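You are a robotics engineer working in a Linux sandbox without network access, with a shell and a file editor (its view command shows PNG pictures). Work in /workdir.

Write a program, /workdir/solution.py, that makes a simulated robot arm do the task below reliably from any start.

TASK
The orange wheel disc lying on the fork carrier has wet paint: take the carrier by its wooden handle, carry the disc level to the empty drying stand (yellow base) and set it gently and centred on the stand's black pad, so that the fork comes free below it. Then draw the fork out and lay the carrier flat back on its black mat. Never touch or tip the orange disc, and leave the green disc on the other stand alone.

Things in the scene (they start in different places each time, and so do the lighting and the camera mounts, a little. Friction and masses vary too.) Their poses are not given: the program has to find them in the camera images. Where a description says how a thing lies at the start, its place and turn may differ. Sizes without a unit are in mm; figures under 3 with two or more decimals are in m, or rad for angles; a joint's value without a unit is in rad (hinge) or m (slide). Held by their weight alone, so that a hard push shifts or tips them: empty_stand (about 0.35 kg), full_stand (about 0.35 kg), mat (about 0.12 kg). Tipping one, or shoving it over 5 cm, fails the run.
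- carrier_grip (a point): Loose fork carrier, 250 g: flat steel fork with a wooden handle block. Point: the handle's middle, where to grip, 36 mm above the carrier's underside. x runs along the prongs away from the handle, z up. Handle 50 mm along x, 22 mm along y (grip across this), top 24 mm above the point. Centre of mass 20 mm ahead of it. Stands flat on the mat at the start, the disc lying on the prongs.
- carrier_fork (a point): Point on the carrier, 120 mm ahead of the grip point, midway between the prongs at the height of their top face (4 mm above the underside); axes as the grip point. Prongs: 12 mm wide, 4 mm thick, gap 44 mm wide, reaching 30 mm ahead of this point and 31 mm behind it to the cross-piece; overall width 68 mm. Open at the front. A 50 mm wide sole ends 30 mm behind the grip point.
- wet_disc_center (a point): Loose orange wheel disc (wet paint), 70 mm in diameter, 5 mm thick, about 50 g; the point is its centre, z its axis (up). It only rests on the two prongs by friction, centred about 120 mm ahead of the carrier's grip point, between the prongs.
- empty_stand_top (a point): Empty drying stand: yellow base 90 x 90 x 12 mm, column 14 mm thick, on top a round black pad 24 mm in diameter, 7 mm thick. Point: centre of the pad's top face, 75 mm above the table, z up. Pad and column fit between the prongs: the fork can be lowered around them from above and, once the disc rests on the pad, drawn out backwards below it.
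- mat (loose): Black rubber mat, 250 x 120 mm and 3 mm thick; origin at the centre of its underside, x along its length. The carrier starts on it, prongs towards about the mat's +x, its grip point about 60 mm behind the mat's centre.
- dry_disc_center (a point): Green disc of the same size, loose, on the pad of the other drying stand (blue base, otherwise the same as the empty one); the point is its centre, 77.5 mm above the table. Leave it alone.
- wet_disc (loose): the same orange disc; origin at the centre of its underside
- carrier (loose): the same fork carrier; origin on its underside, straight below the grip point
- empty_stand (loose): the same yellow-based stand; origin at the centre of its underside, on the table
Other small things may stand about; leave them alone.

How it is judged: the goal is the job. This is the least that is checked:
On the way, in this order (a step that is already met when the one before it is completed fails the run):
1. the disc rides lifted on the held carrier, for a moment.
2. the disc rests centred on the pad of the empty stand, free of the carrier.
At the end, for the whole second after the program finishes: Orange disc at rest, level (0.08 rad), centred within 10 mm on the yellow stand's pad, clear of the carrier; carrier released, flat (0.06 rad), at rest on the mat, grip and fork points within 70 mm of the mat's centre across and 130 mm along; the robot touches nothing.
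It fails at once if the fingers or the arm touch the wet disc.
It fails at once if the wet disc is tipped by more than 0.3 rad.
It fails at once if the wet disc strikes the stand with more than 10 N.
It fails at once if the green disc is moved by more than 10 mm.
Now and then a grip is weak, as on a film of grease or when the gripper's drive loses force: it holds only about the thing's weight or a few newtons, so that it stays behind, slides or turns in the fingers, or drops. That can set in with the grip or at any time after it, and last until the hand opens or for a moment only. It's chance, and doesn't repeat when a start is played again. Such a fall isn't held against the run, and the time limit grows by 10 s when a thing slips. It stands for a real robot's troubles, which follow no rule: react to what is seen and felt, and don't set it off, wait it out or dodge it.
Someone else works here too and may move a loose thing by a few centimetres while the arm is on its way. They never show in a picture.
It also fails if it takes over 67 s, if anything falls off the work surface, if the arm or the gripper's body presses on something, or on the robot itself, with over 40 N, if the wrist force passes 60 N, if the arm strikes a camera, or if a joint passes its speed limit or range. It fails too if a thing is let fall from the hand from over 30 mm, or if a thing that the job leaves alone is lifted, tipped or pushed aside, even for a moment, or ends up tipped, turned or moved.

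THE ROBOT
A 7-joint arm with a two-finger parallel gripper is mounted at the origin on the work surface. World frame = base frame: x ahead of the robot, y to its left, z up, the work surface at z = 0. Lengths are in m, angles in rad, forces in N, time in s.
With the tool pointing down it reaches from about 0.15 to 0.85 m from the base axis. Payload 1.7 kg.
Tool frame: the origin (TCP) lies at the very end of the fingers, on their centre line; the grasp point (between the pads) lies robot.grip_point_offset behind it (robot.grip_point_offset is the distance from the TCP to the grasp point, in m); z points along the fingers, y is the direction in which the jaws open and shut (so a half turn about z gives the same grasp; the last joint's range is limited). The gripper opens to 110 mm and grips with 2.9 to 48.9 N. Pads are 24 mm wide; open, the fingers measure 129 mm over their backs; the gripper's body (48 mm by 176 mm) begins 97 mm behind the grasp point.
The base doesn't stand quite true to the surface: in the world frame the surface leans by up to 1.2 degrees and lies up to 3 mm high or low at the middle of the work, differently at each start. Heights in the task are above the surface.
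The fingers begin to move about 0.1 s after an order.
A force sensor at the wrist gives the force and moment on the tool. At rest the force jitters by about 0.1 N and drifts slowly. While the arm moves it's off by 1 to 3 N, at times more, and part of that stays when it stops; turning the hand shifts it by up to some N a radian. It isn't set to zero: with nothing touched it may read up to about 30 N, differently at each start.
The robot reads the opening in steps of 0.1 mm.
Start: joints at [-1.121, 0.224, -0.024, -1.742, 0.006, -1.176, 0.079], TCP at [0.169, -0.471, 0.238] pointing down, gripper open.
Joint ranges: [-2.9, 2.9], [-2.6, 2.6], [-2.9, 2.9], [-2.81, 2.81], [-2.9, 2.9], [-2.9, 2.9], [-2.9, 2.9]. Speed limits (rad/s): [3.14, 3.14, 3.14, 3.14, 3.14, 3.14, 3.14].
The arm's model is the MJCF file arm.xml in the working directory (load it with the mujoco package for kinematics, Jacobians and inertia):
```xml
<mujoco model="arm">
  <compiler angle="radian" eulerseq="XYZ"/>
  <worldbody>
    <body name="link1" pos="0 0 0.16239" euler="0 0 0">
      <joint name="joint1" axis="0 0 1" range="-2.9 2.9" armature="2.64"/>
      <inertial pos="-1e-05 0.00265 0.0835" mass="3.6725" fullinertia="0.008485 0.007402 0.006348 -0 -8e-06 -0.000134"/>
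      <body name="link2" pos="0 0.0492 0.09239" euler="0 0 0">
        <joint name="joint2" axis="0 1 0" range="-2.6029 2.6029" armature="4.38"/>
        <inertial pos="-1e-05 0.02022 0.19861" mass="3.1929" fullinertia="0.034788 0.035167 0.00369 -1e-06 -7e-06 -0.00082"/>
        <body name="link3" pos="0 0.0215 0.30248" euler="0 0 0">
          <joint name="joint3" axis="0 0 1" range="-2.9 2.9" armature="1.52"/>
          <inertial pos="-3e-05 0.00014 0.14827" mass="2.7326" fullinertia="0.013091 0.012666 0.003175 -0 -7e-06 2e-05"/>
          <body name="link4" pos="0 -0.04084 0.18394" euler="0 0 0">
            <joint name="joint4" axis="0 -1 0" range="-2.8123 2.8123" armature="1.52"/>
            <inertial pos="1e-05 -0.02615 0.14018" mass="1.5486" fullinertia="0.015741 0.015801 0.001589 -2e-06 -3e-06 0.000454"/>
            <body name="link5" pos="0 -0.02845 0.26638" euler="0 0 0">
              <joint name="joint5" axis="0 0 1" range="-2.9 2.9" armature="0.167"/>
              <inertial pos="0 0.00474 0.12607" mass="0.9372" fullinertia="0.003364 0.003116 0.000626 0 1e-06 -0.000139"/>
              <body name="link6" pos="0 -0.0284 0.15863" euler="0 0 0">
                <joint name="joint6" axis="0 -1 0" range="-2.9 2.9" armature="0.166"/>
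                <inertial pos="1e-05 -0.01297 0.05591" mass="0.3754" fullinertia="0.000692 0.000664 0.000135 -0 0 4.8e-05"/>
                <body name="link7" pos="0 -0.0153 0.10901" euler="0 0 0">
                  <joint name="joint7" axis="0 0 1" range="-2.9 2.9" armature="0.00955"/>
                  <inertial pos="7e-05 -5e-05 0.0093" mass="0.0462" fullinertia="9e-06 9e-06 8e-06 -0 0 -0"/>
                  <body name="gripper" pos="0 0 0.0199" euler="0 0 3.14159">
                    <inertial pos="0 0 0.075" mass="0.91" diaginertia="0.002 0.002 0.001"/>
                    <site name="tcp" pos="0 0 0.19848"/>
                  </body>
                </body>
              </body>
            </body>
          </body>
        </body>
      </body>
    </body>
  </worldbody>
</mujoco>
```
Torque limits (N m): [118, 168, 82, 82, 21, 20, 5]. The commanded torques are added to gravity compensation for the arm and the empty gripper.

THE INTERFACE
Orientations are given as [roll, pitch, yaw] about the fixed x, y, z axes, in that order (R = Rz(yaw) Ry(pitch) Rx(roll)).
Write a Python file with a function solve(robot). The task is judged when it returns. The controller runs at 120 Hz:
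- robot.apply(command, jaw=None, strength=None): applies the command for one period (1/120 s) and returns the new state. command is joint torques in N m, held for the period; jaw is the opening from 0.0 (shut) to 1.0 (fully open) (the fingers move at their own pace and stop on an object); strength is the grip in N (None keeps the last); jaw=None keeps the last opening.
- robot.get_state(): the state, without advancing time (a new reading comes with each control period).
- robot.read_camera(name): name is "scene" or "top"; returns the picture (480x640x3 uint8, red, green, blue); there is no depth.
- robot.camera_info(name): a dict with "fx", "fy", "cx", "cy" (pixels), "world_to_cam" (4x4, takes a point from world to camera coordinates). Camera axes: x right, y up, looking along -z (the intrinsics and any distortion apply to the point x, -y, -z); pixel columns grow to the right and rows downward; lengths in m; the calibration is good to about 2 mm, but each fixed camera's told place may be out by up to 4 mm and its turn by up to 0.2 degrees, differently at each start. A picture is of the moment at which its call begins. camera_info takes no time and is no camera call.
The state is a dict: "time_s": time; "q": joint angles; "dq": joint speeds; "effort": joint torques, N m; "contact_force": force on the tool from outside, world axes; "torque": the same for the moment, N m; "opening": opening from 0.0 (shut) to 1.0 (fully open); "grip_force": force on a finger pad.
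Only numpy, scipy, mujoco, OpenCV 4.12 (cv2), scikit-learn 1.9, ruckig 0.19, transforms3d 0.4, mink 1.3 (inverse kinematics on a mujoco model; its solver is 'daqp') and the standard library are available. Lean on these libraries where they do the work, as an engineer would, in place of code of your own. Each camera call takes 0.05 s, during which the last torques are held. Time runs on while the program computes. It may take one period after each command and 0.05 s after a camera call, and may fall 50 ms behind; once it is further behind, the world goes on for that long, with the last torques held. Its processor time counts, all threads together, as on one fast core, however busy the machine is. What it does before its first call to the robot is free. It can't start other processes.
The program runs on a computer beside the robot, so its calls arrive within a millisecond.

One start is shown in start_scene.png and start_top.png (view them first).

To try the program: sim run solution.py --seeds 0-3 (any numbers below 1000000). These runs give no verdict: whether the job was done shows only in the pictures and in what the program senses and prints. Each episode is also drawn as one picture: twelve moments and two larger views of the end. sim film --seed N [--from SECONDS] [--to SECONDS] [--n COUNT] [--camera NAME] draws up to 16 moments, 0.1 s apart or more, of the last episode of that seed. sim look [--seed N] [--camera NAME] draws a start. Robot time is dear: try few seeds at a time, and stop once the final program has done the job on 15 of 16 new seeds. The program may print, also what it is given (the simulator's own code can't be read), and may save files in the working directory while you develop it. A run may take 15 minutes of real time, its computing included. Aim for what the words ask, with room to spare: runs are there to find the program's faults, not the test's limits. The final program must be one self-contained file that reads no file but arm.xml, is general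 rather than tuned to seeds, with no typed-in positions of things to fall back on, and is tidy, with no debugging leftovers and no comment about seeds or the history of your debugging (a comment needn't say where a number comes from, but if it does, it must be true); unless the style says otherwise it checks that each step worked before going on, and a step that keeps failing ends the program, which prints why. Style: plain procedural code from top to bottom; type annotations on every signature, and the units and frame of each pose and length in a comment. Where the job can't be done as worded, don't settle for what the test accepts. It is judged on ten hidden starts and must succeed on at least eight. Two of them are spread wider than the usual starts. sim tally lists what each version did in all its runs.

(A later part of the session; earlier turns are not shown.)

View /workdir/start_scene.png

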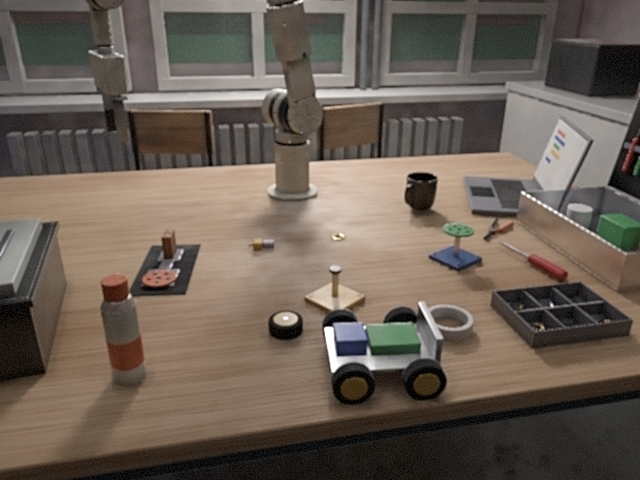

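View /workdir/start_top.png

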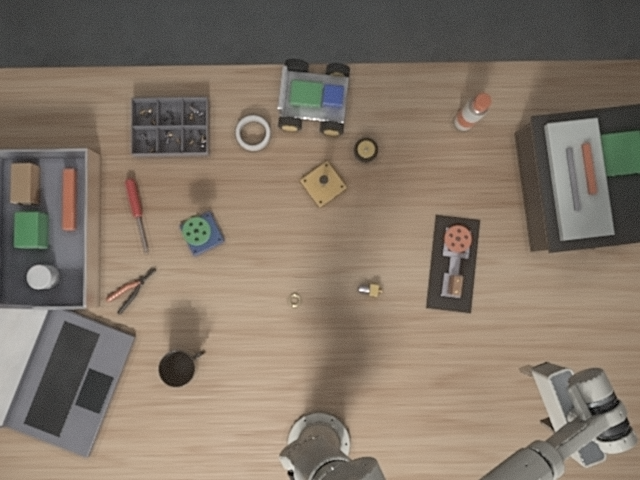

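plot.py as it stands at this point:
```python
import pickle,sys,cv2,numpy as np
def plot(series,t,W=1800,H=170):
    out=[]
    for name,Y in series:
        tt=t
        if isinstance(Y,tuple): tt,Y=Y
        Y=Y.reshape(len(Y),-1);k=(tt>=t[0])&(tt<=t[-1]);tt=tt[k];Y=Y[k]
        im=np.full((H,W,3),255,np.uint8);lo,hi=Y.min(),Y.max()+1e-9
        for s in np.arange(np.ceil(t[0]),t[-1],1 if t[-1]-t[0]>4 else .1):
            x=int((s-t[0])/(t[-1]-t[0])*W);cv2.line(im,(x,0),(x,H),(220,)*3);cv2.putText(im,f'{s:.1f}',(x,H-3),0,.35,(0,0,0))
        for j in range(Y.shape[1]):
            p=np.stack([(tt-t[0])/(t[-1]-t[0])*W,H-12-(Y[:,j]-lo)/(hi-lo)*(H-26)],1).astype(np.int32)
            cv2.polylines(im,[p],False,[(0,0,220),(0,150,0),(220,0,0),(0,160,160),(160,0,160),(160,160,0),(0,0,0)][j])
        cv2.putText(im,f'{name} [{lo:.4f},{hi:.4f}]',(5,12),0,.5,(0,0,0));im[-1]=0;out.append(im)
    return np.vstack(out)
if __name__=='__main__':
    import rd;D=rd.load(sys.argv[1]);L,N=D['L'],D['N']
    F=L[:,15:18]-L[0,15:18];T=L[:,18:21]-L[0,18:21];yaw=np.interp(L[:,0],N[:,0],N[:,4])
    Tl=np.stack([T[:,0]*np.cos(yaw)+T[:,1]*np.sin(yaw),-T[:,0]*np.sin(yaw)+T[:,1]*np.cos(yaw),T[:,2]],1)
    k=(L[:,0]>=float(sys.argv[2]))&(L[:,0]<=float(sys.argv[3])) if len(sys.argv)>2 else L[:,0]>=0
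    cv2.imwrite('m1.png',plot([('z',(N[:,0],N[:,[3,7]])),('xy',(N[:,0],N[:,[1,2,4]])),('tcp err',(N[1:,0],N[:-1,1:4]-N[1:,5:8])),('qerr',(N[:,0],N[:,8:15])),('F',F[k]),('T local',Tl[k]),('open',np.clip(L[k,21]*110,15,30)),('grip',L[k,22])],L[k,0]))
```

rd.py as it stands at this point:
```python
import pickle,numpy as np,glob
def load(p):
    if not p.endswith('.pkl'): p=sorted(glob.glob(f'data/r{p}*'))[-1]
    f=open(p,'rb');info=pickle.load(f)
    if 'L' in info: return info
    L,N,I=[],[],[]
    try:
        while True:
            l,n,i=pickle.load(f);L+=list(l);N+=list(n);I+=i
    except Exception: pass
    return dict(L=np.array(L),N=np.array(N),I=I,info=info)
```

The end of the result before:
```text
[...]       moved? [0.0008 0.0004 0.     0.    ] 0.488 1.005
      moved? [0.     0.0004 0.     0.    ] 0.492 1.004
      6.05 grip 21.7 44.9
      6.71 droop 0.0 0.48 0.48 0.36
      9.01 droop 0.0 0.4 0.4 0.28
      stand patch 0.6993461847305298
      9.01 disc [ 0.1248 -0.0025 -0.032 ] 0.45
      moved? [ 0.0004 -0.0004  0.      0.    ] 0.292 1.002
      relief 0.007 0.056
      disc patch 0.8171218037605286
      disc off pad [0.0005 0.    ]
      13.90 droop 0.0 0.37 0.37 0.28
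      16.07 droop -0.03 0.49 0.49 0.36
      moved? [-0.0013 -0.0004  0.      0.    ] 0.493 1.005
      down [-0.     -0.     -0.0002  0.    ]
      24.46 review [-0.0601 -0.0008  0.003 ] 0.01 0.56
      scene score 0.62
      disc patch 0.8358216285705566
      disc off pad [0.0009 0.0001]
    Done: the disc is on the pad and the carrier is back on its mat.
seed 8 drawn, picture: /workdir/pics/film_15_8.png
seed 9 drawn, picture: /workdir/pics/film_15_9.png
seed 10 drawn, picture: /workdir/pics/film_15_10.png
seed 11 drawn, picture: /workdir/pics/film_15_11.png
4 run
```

```bash
cd /workdir; python plot.py 32885 5.5 9.4; cp m1.png m2.png; python plot.py 59755 6.4 10.3; python - <<'E'
import rd,numpy as np
np.set_printoptions(precision=3,suppress=True,linewidth=200)
for k in ['59755','33875']:
    L=rd.load(k)['L'];g=np.argmax(L[:,22]>40);w=np.where((L[:,22]<35)&(L[:,21]<.21)&(np.arange(len(L))>g)&(L[:,-1]<.15))[0]
    print(k,L[g,0],L[w,0][[0,-1]] if len(w) else None,L[w[:60],22])
E
```

View /workdir/m1.png

View /workdir/m2.png

View /workdir/pics/film_15_9.png

```text
59755 6.4917 [7.75  7.767] [31.285 28.185 26.196]
33875 4.9083 [5.092 8.683] [33.746 25.311 18.987 14.242 10.679  8.7    7.537  6.819  1.297  1.198]
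```

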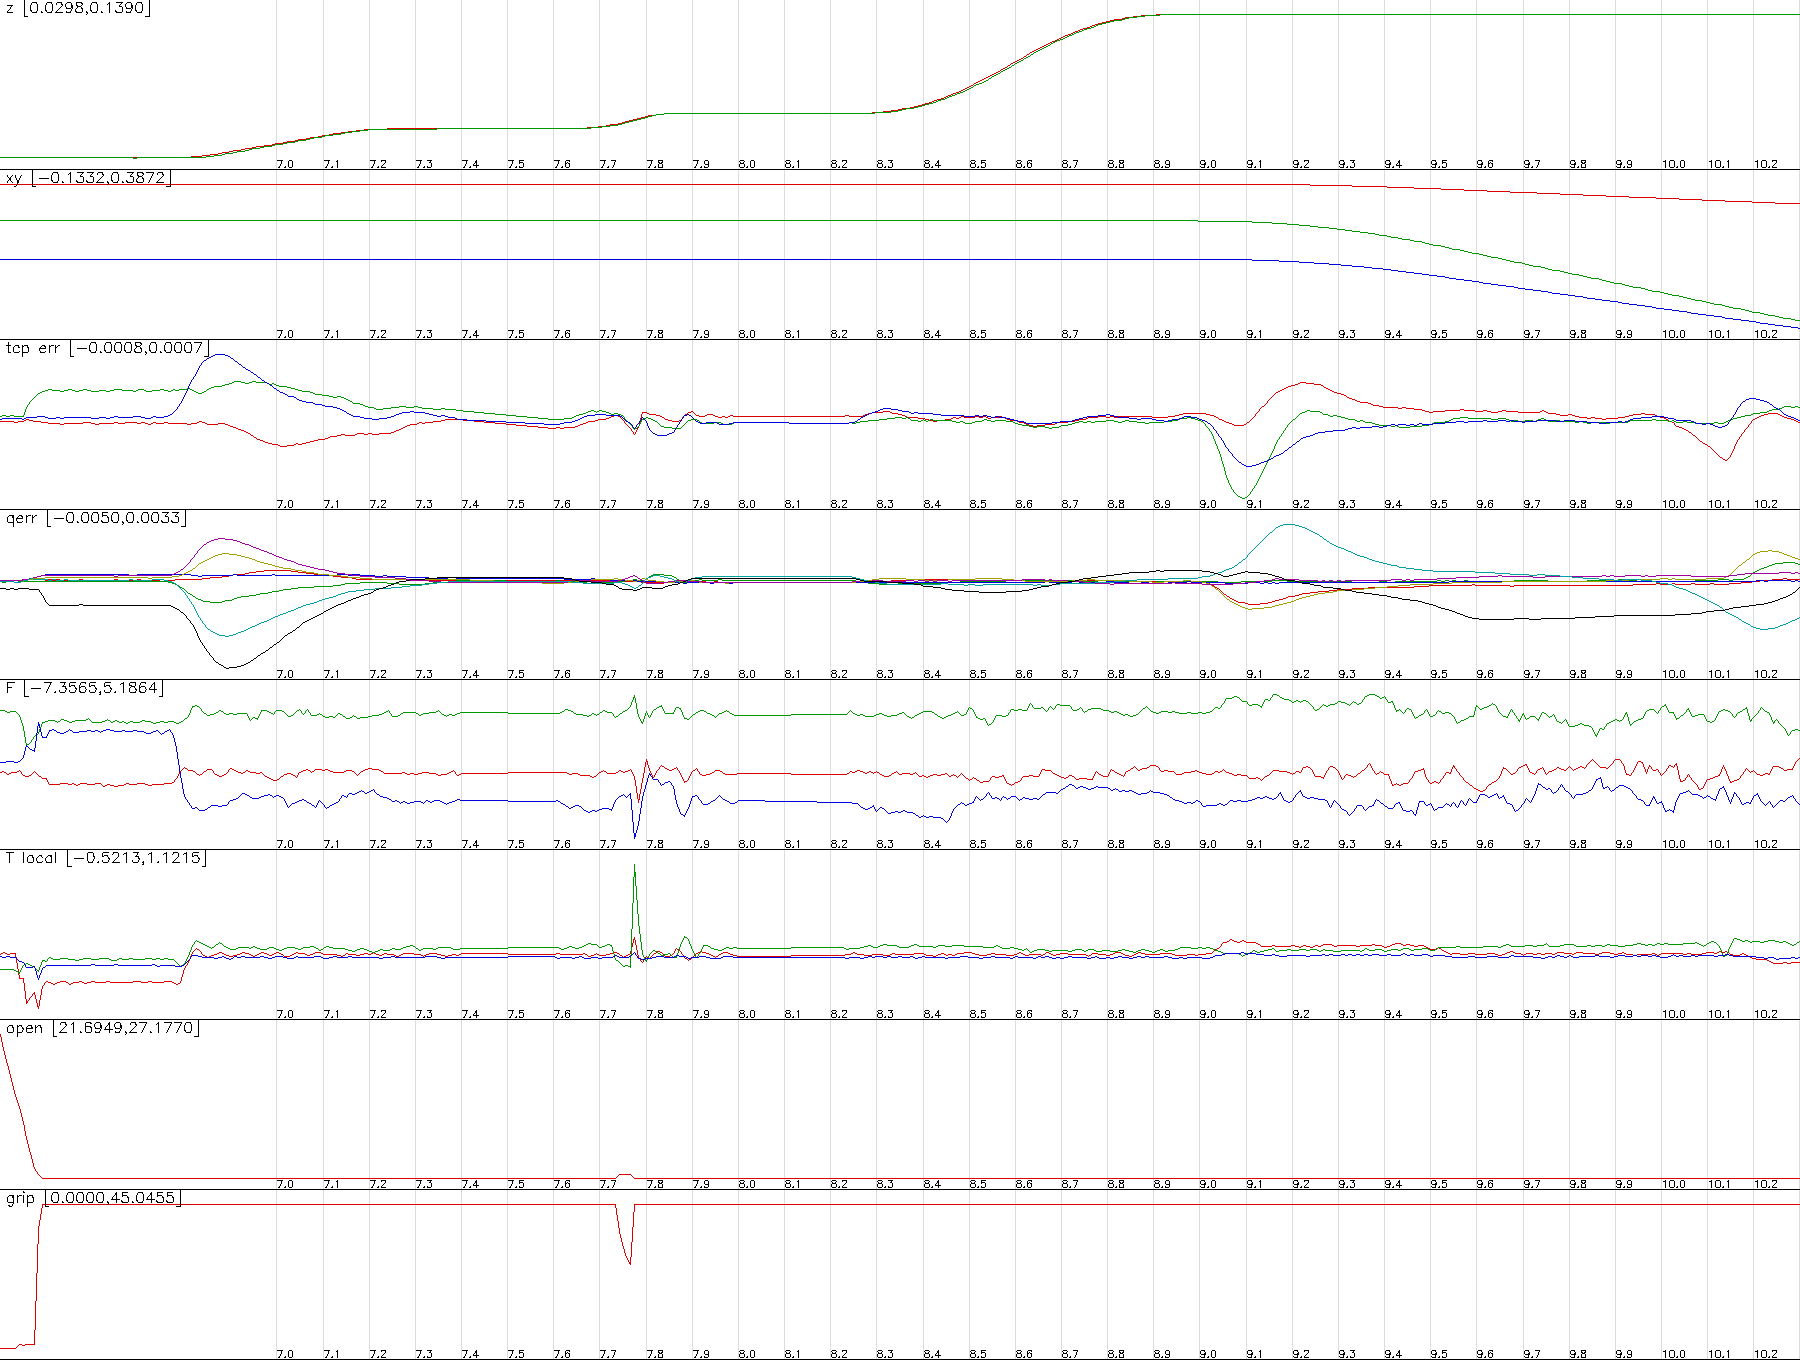

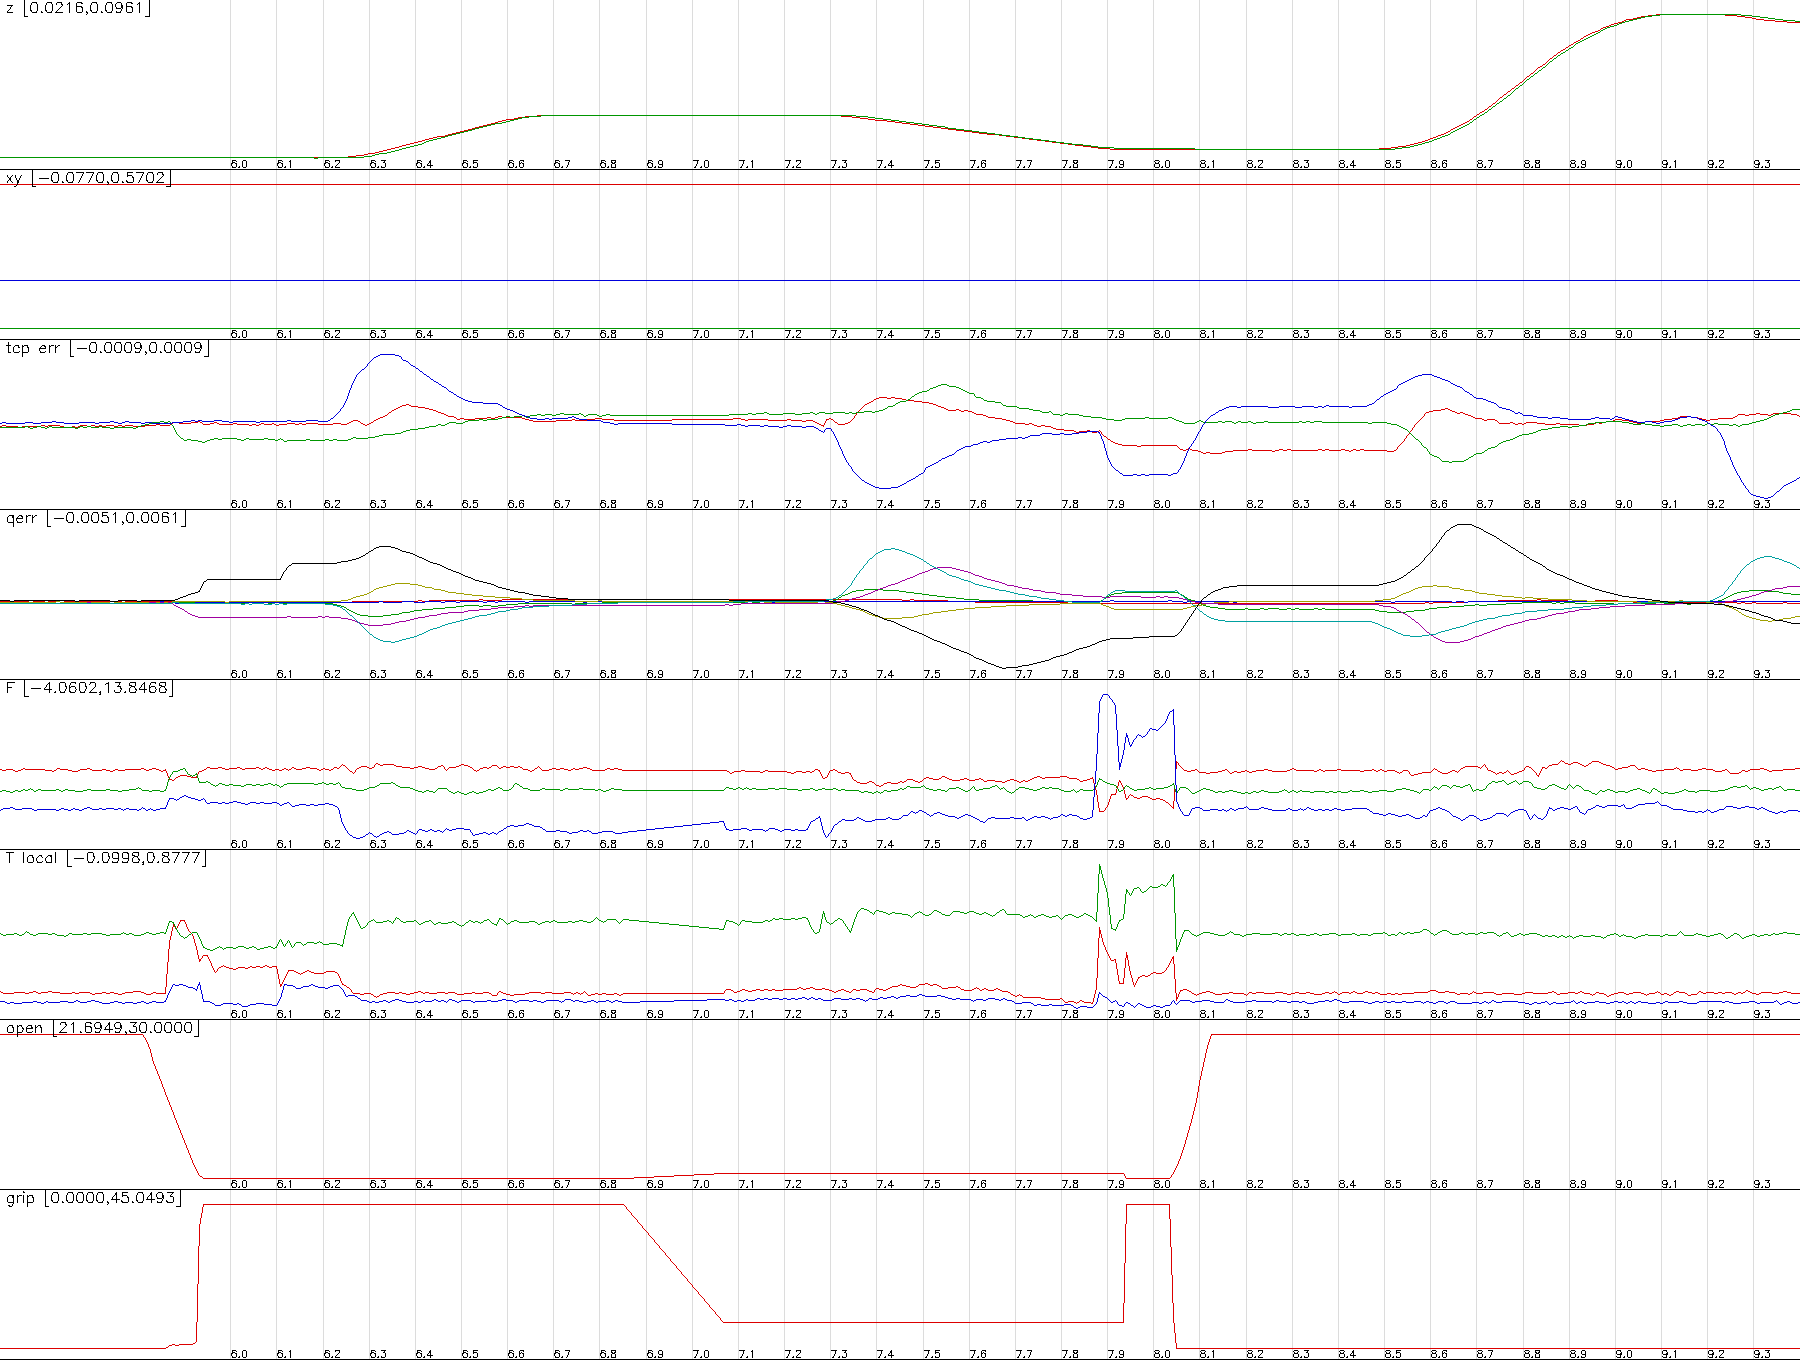

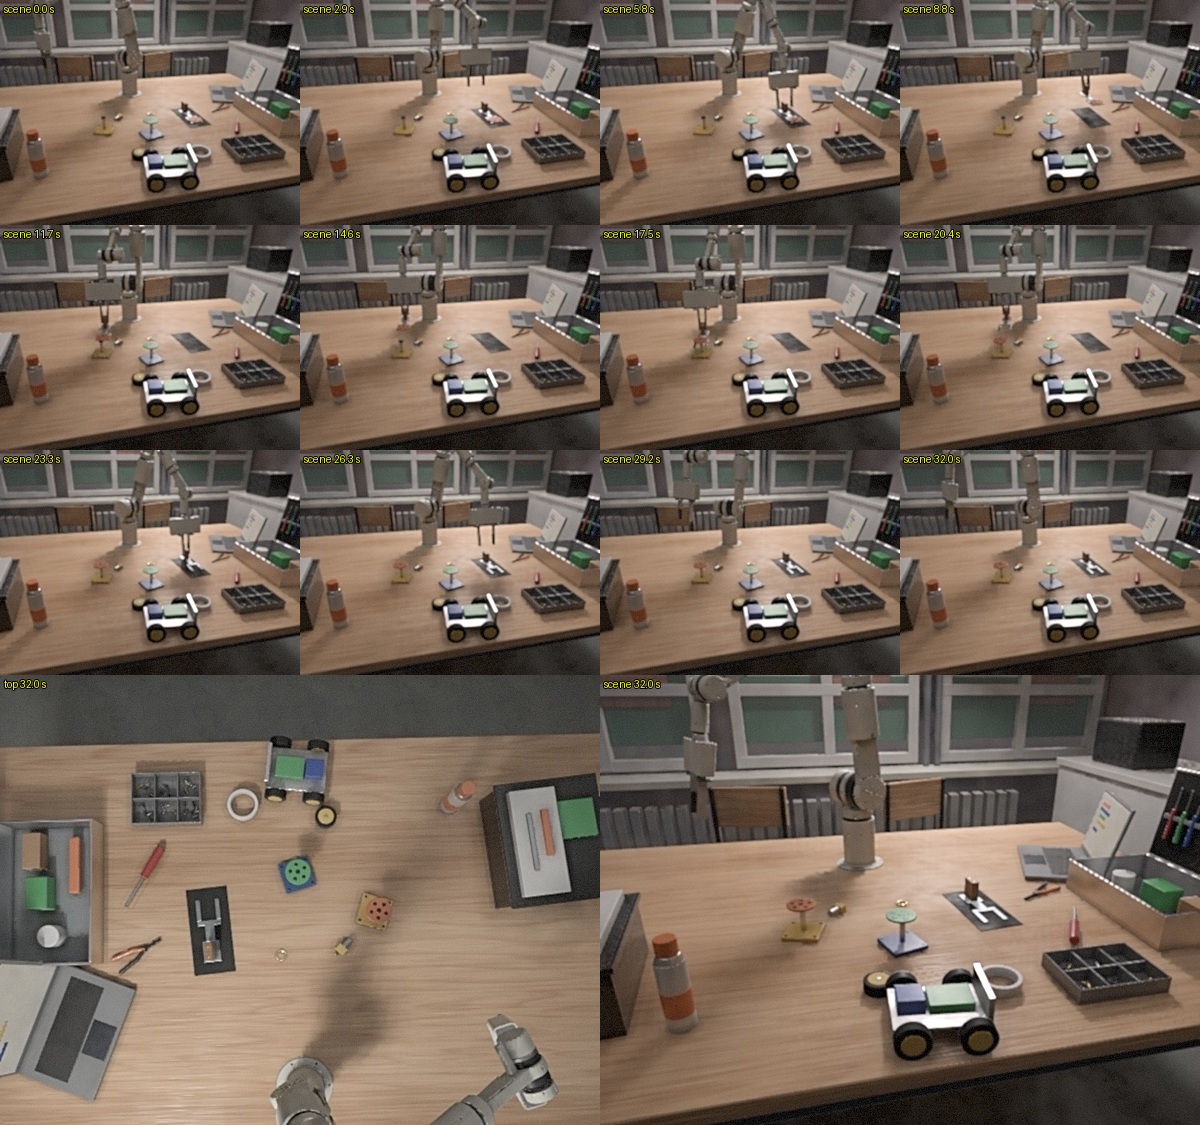

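```bash
cd /workdir; python - <<'E'
import rd,numpy as np
np.set_printoptions(precision=3,suppress=True,linewidth=200)
for k in ['20806','09263','81851','64918','33875','49707','32885','59755','02357','09595']:
    D=rd.load(k);L,N=D['L'],D['N'];t=L[:,0];yaw=np.interp(t,N[:,0],N[:,4]);z=np.interp(t,N[:,0],N[:,3]);x=np.interp(t,N[:,0],N[:,1])+np.interp(t,N[:,0],N[:,2])
    My=-L[:,18]*np.sin(yaw)+L[:,19]*np.cos(yaw)
    f=My.copy()
    for i in range(1,len(f)): f[i]=f[i-1]+.35*(My[i]-f[i-1])
    for g in np.where((L[1:,-1]<.46)&(L[:-1,-1]>.6))[0]:
        free=My[g:g+15].mean();i=g+np.argmax(z[g:]>z[g]+.005);j=i+np.argmax((np.abs(x[i:]-x[i])>.002)|(z[i:]<z[i]-.002))
        e=i+np.argmax(z[i:]>z[g]+.014)
        print(k,round(t[g],1),'5-14mm mean/min/max',np.array([(f[i:e]-free).mean(),(f[i:e]-free).min(),(f[i:e]-free).max()]),'whole rise min',(f[i:j]-free).min().round(3),'h',(z[i:j].max()-z[g]).round(3))
E
```

```text
<stdin>:11: RuntimeWarning: Mean of empty slice.
numpy/_core/_methods.py:144: RuntimeWarning: invalid value encountered in scalar divide
  ret = ret.dtype.type(ret / rcount)
Traceback (most recent call last):
  File "<stdin>", line 11, in <module>
ValueError: zero-size array to reduction operation minimum which has no identity
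```

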